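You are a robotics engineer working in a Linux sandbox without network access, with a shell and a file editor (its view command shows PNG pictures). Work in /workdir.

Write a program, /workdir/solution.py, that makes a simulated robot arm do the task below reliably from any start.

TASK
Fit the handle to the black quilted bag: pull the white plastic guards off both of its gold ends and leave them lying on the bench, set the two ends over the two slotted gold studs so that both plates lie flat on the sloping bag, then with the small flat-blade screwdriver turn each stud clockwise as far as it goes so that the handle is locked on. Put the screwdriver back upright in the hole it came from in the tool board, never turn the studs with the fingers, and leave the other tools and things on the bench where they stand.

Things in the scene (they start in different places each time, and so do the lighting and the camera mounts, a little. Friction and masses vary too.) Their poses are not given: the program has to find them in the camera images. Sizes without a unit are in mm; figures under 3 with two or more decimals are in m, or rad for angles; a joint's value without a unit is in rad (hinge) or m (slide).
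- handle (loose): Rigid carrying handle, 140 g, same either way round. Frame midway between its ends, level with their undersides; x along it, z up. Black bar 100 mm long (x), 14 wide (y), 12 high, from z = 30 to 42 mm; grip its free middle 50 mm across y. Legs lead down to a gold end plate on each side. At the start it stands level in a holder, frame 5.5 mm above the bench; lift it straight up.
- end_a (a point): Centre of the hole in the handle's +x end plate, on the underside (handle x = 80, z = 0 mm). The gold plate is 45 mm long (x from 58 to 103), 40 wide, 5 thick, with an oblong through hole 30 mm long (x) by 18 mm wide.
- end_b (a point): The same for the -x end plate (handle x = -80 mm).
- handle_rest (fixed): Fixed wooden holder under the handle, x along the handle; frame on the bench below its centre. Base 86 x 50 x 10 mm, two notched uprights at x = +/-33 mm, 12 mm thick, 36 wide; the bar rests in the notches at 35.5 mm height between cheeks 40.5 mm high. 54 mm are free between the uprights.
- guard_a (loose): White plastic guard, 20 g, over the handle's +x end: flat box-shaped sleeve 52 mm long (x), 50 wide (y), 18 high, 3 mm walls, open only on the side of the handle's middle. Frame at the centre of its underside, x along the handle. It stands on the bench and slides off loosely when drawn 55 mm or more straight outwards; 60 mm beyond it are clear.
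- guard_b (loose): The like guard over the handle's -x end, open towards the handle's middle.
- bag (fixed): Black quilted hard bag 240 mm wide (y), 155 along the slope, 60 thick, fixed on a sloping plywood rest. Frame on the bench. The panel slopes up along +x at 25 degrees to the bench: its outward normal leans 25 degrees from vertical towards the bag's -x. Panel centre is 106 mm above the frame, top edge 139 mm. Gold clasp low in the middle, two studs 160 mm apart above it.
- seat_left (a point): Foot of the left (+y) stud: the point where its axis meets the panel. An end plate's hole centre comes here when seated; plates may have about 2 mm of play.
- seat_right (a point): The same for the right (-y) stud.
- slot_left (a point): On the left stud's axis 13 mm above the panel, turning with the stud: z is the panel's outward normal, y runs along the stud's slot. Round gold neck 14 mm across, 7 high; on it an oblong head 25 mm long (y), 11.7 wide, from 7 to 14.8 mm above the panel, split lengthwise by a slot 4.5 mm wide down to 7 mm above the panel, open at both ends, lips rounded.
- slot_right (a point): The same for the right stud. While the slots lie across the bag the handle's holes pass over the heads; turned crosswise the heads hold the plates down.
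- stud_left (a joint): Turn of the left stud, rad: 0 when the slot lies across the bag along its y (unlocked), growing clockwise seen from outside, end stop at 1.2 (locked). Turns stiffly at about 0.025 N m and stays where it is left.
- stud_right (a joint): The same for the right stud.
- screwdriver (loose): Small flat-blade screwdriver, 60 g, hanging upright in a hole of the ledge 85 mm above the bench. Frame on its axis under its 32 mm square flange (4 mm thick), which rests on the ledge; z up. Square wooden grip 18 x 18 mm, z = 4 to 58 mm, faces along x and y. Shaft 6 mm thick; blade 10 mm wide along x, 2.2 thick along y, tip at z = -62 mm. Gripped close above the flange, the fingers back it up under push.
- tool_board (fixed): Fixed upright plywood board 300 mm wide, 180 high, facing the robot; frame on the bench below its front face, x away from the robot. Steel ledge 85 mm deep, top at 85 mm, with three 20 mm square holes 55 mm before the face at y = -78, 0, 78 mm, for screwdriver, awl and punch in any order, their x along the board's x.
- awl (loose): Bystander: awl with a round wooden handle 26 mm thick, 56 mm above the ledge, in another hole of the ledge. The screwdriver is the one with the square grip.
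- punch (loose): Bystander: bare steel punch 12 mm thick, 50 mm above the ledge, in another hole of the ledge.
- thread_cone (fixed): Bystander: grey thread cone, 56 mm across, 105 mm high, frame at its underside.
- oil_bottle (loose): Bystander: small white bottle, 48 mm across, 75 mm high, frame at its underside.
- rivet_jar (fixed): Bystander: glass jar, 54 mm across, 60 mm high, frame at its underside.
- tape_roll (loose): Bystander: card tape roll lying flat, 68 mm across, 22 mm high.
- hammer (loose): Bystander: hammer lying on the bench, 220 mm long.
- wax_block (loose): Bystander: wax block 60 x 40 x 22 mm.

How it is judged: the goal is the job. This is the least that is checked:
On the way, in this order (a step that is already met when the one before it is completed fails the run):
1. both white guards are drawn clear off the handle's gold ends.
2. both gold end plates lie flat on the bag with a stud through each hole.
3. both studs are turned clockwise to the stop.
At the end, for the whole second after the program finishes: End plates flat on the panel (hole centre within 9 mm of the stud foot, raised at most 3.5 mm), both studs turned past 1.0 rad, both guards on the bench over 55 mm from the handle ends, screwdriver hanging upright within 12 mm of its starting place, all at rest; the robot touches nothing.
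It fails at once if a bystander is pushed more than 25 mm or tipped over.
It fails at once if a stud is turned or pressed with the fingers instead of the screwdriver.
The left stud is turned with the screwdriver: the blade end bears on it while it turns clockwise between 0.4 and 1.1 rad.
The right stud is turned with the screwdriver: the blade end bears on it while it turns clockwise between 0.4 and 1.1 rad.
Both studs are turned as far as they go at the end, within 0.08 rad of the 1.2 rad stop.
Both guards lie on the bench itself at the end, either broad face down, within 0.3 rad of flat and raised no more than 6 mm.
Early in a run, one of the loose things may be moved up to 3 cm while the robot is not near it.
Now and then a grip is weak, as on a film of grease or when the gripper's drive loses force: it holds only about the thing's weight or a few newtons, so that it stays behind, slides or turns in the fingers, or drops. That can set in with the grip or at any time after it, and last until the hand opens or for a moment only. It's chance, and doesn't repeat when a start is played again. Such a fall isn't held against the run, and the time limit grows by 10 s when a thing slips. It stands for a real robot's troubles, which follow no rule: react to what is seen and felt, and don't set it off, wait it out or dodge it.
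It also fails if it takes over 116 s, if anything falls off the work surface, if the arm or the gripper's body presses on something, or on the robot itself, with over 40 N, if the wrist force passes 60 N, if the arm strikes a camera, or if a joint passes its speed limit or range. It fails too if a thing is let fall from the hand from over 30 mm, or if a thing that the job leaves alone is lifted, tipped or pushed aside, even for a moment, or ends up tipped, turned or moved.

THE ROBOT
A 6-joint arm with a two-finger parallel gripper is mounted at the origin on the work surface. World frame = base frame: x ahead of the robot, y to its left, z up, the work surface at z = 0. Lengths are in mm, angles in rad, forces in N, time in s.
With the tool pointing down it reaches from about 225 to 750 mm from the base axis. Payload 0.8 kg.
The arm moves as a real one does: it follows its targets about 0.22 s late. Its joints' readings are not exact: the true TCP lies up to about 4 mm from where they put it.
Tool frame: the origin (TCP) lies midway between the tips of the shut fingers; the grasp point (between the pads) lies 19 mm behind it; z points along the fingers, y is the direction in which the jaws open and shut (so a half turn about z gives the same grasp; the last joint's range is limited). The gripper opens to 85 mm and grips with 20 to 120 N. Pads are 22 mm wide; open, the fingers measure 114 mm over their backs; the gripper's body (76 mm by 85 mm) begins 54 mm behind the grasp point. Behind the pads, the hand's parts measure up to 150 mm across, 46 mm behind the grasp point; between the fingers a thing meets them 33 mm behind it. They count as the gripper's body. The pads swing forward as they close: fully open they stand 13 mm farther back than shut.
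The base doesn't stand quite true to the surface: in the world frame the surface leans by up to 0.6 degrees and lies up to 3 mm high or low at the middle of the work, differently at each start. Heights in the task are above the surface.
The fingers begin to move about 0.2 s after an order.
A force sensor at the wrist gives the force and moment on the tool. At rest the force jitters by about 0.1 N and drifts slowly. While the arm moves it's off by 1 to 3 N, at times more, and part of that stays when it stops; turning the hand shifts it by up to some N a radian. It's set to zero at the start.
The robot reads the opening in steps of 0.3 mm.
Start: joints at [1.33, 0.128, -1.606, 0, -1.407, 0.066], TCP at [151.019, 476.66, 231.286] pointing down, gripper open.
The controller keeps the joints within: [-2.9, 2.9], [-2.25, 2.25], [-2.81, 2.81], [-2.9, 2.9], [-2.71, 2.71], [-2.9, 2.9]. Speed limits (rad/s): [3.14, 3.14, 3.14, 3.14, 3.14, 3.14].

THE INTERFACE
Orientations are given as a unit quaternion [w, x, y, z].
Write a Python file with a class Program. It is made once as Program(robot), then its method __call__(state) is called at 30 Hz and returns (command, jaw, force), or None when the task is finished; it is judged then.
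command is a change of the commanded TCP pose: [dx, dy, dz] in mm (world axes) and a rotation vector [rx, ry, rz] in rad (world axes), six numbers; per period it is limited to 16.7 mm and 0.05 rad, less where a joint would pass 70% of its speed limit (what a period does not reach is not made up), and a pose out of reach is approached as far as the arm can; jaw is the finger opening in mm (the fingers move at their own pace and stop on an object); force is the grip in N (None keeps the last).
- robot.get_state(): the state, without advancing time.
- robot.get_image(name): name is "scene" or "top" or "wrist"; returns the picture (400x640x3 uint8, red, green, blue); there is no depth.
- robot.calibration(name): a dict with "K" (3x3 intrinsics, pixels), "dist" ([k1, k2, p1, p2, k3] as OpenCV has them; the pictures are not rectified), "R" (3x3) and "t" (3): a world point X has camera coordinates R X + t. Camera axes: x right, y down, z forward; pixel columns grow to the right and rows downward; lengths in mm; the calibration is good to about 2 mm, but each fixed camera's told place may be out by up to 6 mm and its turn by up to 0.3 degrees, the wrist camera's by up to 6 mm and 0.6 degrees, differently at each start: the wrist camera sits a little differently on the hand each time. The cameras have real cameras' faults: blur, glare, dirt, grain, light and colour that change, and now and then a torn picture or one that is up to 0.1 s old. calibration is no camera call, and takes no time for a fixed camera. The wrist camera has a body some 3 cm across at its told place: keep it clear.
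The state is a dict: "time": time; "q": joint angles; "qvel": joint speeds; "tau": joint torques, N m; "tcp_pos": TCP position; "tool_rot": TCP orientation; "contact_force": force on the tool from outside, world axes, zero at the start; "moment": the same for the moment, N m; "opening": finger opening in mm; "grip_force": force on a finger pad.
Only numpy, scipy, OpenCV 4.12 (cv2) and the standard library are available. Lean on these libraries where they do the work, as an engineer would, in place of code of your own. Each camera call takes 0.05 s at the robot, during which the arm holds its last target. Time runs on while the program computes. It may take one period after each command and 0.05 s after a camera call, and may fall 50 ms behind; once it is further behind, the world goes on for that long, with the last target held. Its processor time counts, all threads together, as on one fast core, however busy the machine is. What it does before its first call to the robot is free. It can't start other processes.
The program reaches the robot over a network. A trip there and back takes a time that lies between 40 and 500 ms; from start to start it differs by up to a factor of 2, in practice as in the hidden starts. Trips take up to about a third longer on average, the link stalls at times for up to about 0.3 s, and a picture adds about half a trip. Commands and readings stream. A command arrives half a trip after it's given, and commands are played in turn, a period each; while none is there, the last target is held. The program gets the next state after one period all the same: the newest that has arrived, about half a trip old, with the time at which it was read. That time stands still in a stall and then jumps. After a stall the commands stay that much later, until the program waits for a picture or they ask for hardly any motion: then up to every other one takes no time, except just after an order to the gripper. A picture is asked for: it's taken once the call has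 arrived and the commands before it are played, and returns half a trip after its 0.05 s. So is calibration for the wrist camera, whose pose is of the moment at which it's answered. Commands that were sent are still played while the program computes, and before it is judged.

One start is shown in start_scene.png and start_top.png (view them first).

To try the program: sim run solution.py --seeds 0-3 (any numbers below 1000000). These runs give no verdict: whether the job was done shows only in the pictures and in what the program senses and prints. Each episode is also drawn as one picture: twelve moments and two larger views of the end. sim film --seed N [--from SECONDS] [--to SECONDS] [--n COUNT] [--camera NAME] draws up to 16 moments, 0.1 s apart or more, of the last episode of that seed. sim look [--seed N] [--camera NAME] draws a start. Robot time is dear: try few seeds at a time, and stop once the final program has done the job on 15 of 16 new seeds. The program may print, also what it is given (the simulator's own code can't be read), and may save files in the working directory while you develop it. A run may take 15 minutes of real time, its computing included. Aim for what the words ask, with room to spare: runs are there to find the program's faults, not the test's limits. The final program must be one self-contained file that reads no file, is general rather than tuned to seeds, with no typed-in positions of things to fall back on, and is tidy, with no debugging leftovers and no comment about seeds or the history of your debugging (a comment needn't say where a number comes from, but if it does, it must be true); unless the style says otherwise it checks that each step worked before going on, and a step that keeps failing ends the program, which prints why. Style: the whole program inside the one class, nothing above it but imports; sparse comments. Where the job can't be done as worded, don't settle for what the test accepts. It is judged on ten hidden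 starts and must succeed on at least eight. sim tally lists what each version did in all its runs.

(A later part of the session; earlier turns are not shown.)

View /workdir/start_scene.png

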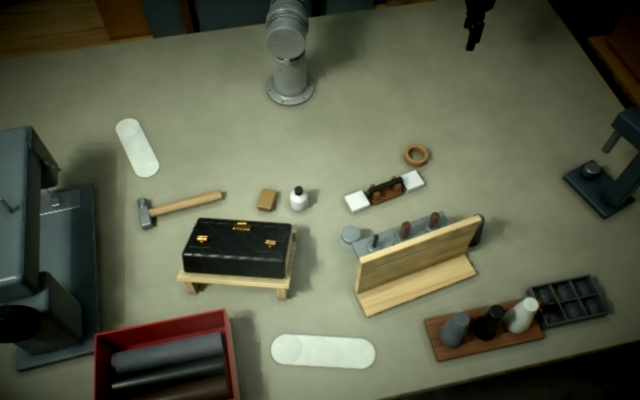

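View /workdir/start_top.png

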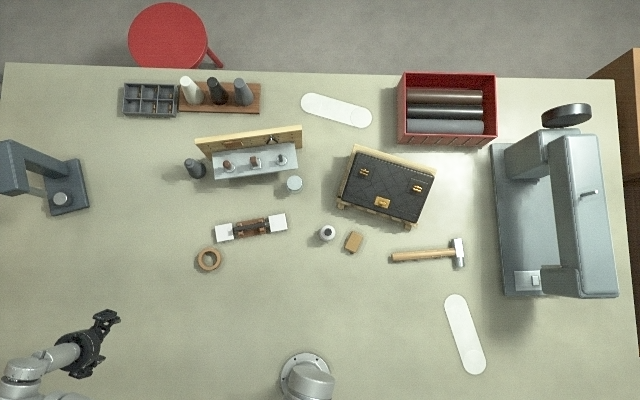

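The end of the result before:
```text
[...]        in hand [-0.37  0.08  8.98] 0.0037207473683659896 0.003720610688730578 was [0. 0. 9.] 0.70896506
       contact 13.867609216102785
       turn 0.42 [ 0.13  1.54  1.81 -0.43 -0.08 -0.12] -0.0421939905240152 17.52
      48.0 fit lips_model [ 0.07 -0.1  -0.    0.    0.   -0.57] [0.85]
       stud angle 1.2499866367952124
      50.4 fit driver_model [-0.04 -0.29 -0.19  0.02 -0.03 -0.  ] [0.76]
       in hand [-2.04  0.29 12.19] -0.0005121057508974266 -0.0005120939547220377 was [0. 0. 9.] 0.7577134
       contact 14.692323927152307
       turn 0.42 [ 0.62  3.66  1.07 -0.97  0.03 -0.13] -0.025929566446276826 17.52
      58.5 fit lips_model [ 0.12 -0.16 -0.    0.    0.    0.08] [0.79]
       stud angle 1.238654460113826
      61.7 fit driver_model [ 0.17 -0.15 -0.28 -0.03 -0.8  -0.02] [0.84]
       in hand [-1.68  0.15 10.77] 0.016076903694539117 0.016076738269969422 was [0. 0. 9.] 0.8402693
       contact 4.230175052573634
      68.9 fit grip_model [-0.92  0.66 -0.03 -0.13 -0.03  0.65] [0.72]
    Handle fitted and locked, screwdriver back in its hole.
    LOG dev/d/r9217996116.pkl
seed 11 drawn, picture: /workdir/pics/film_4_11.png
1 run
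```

View /workdir/m.png

View /workdir/m2.png

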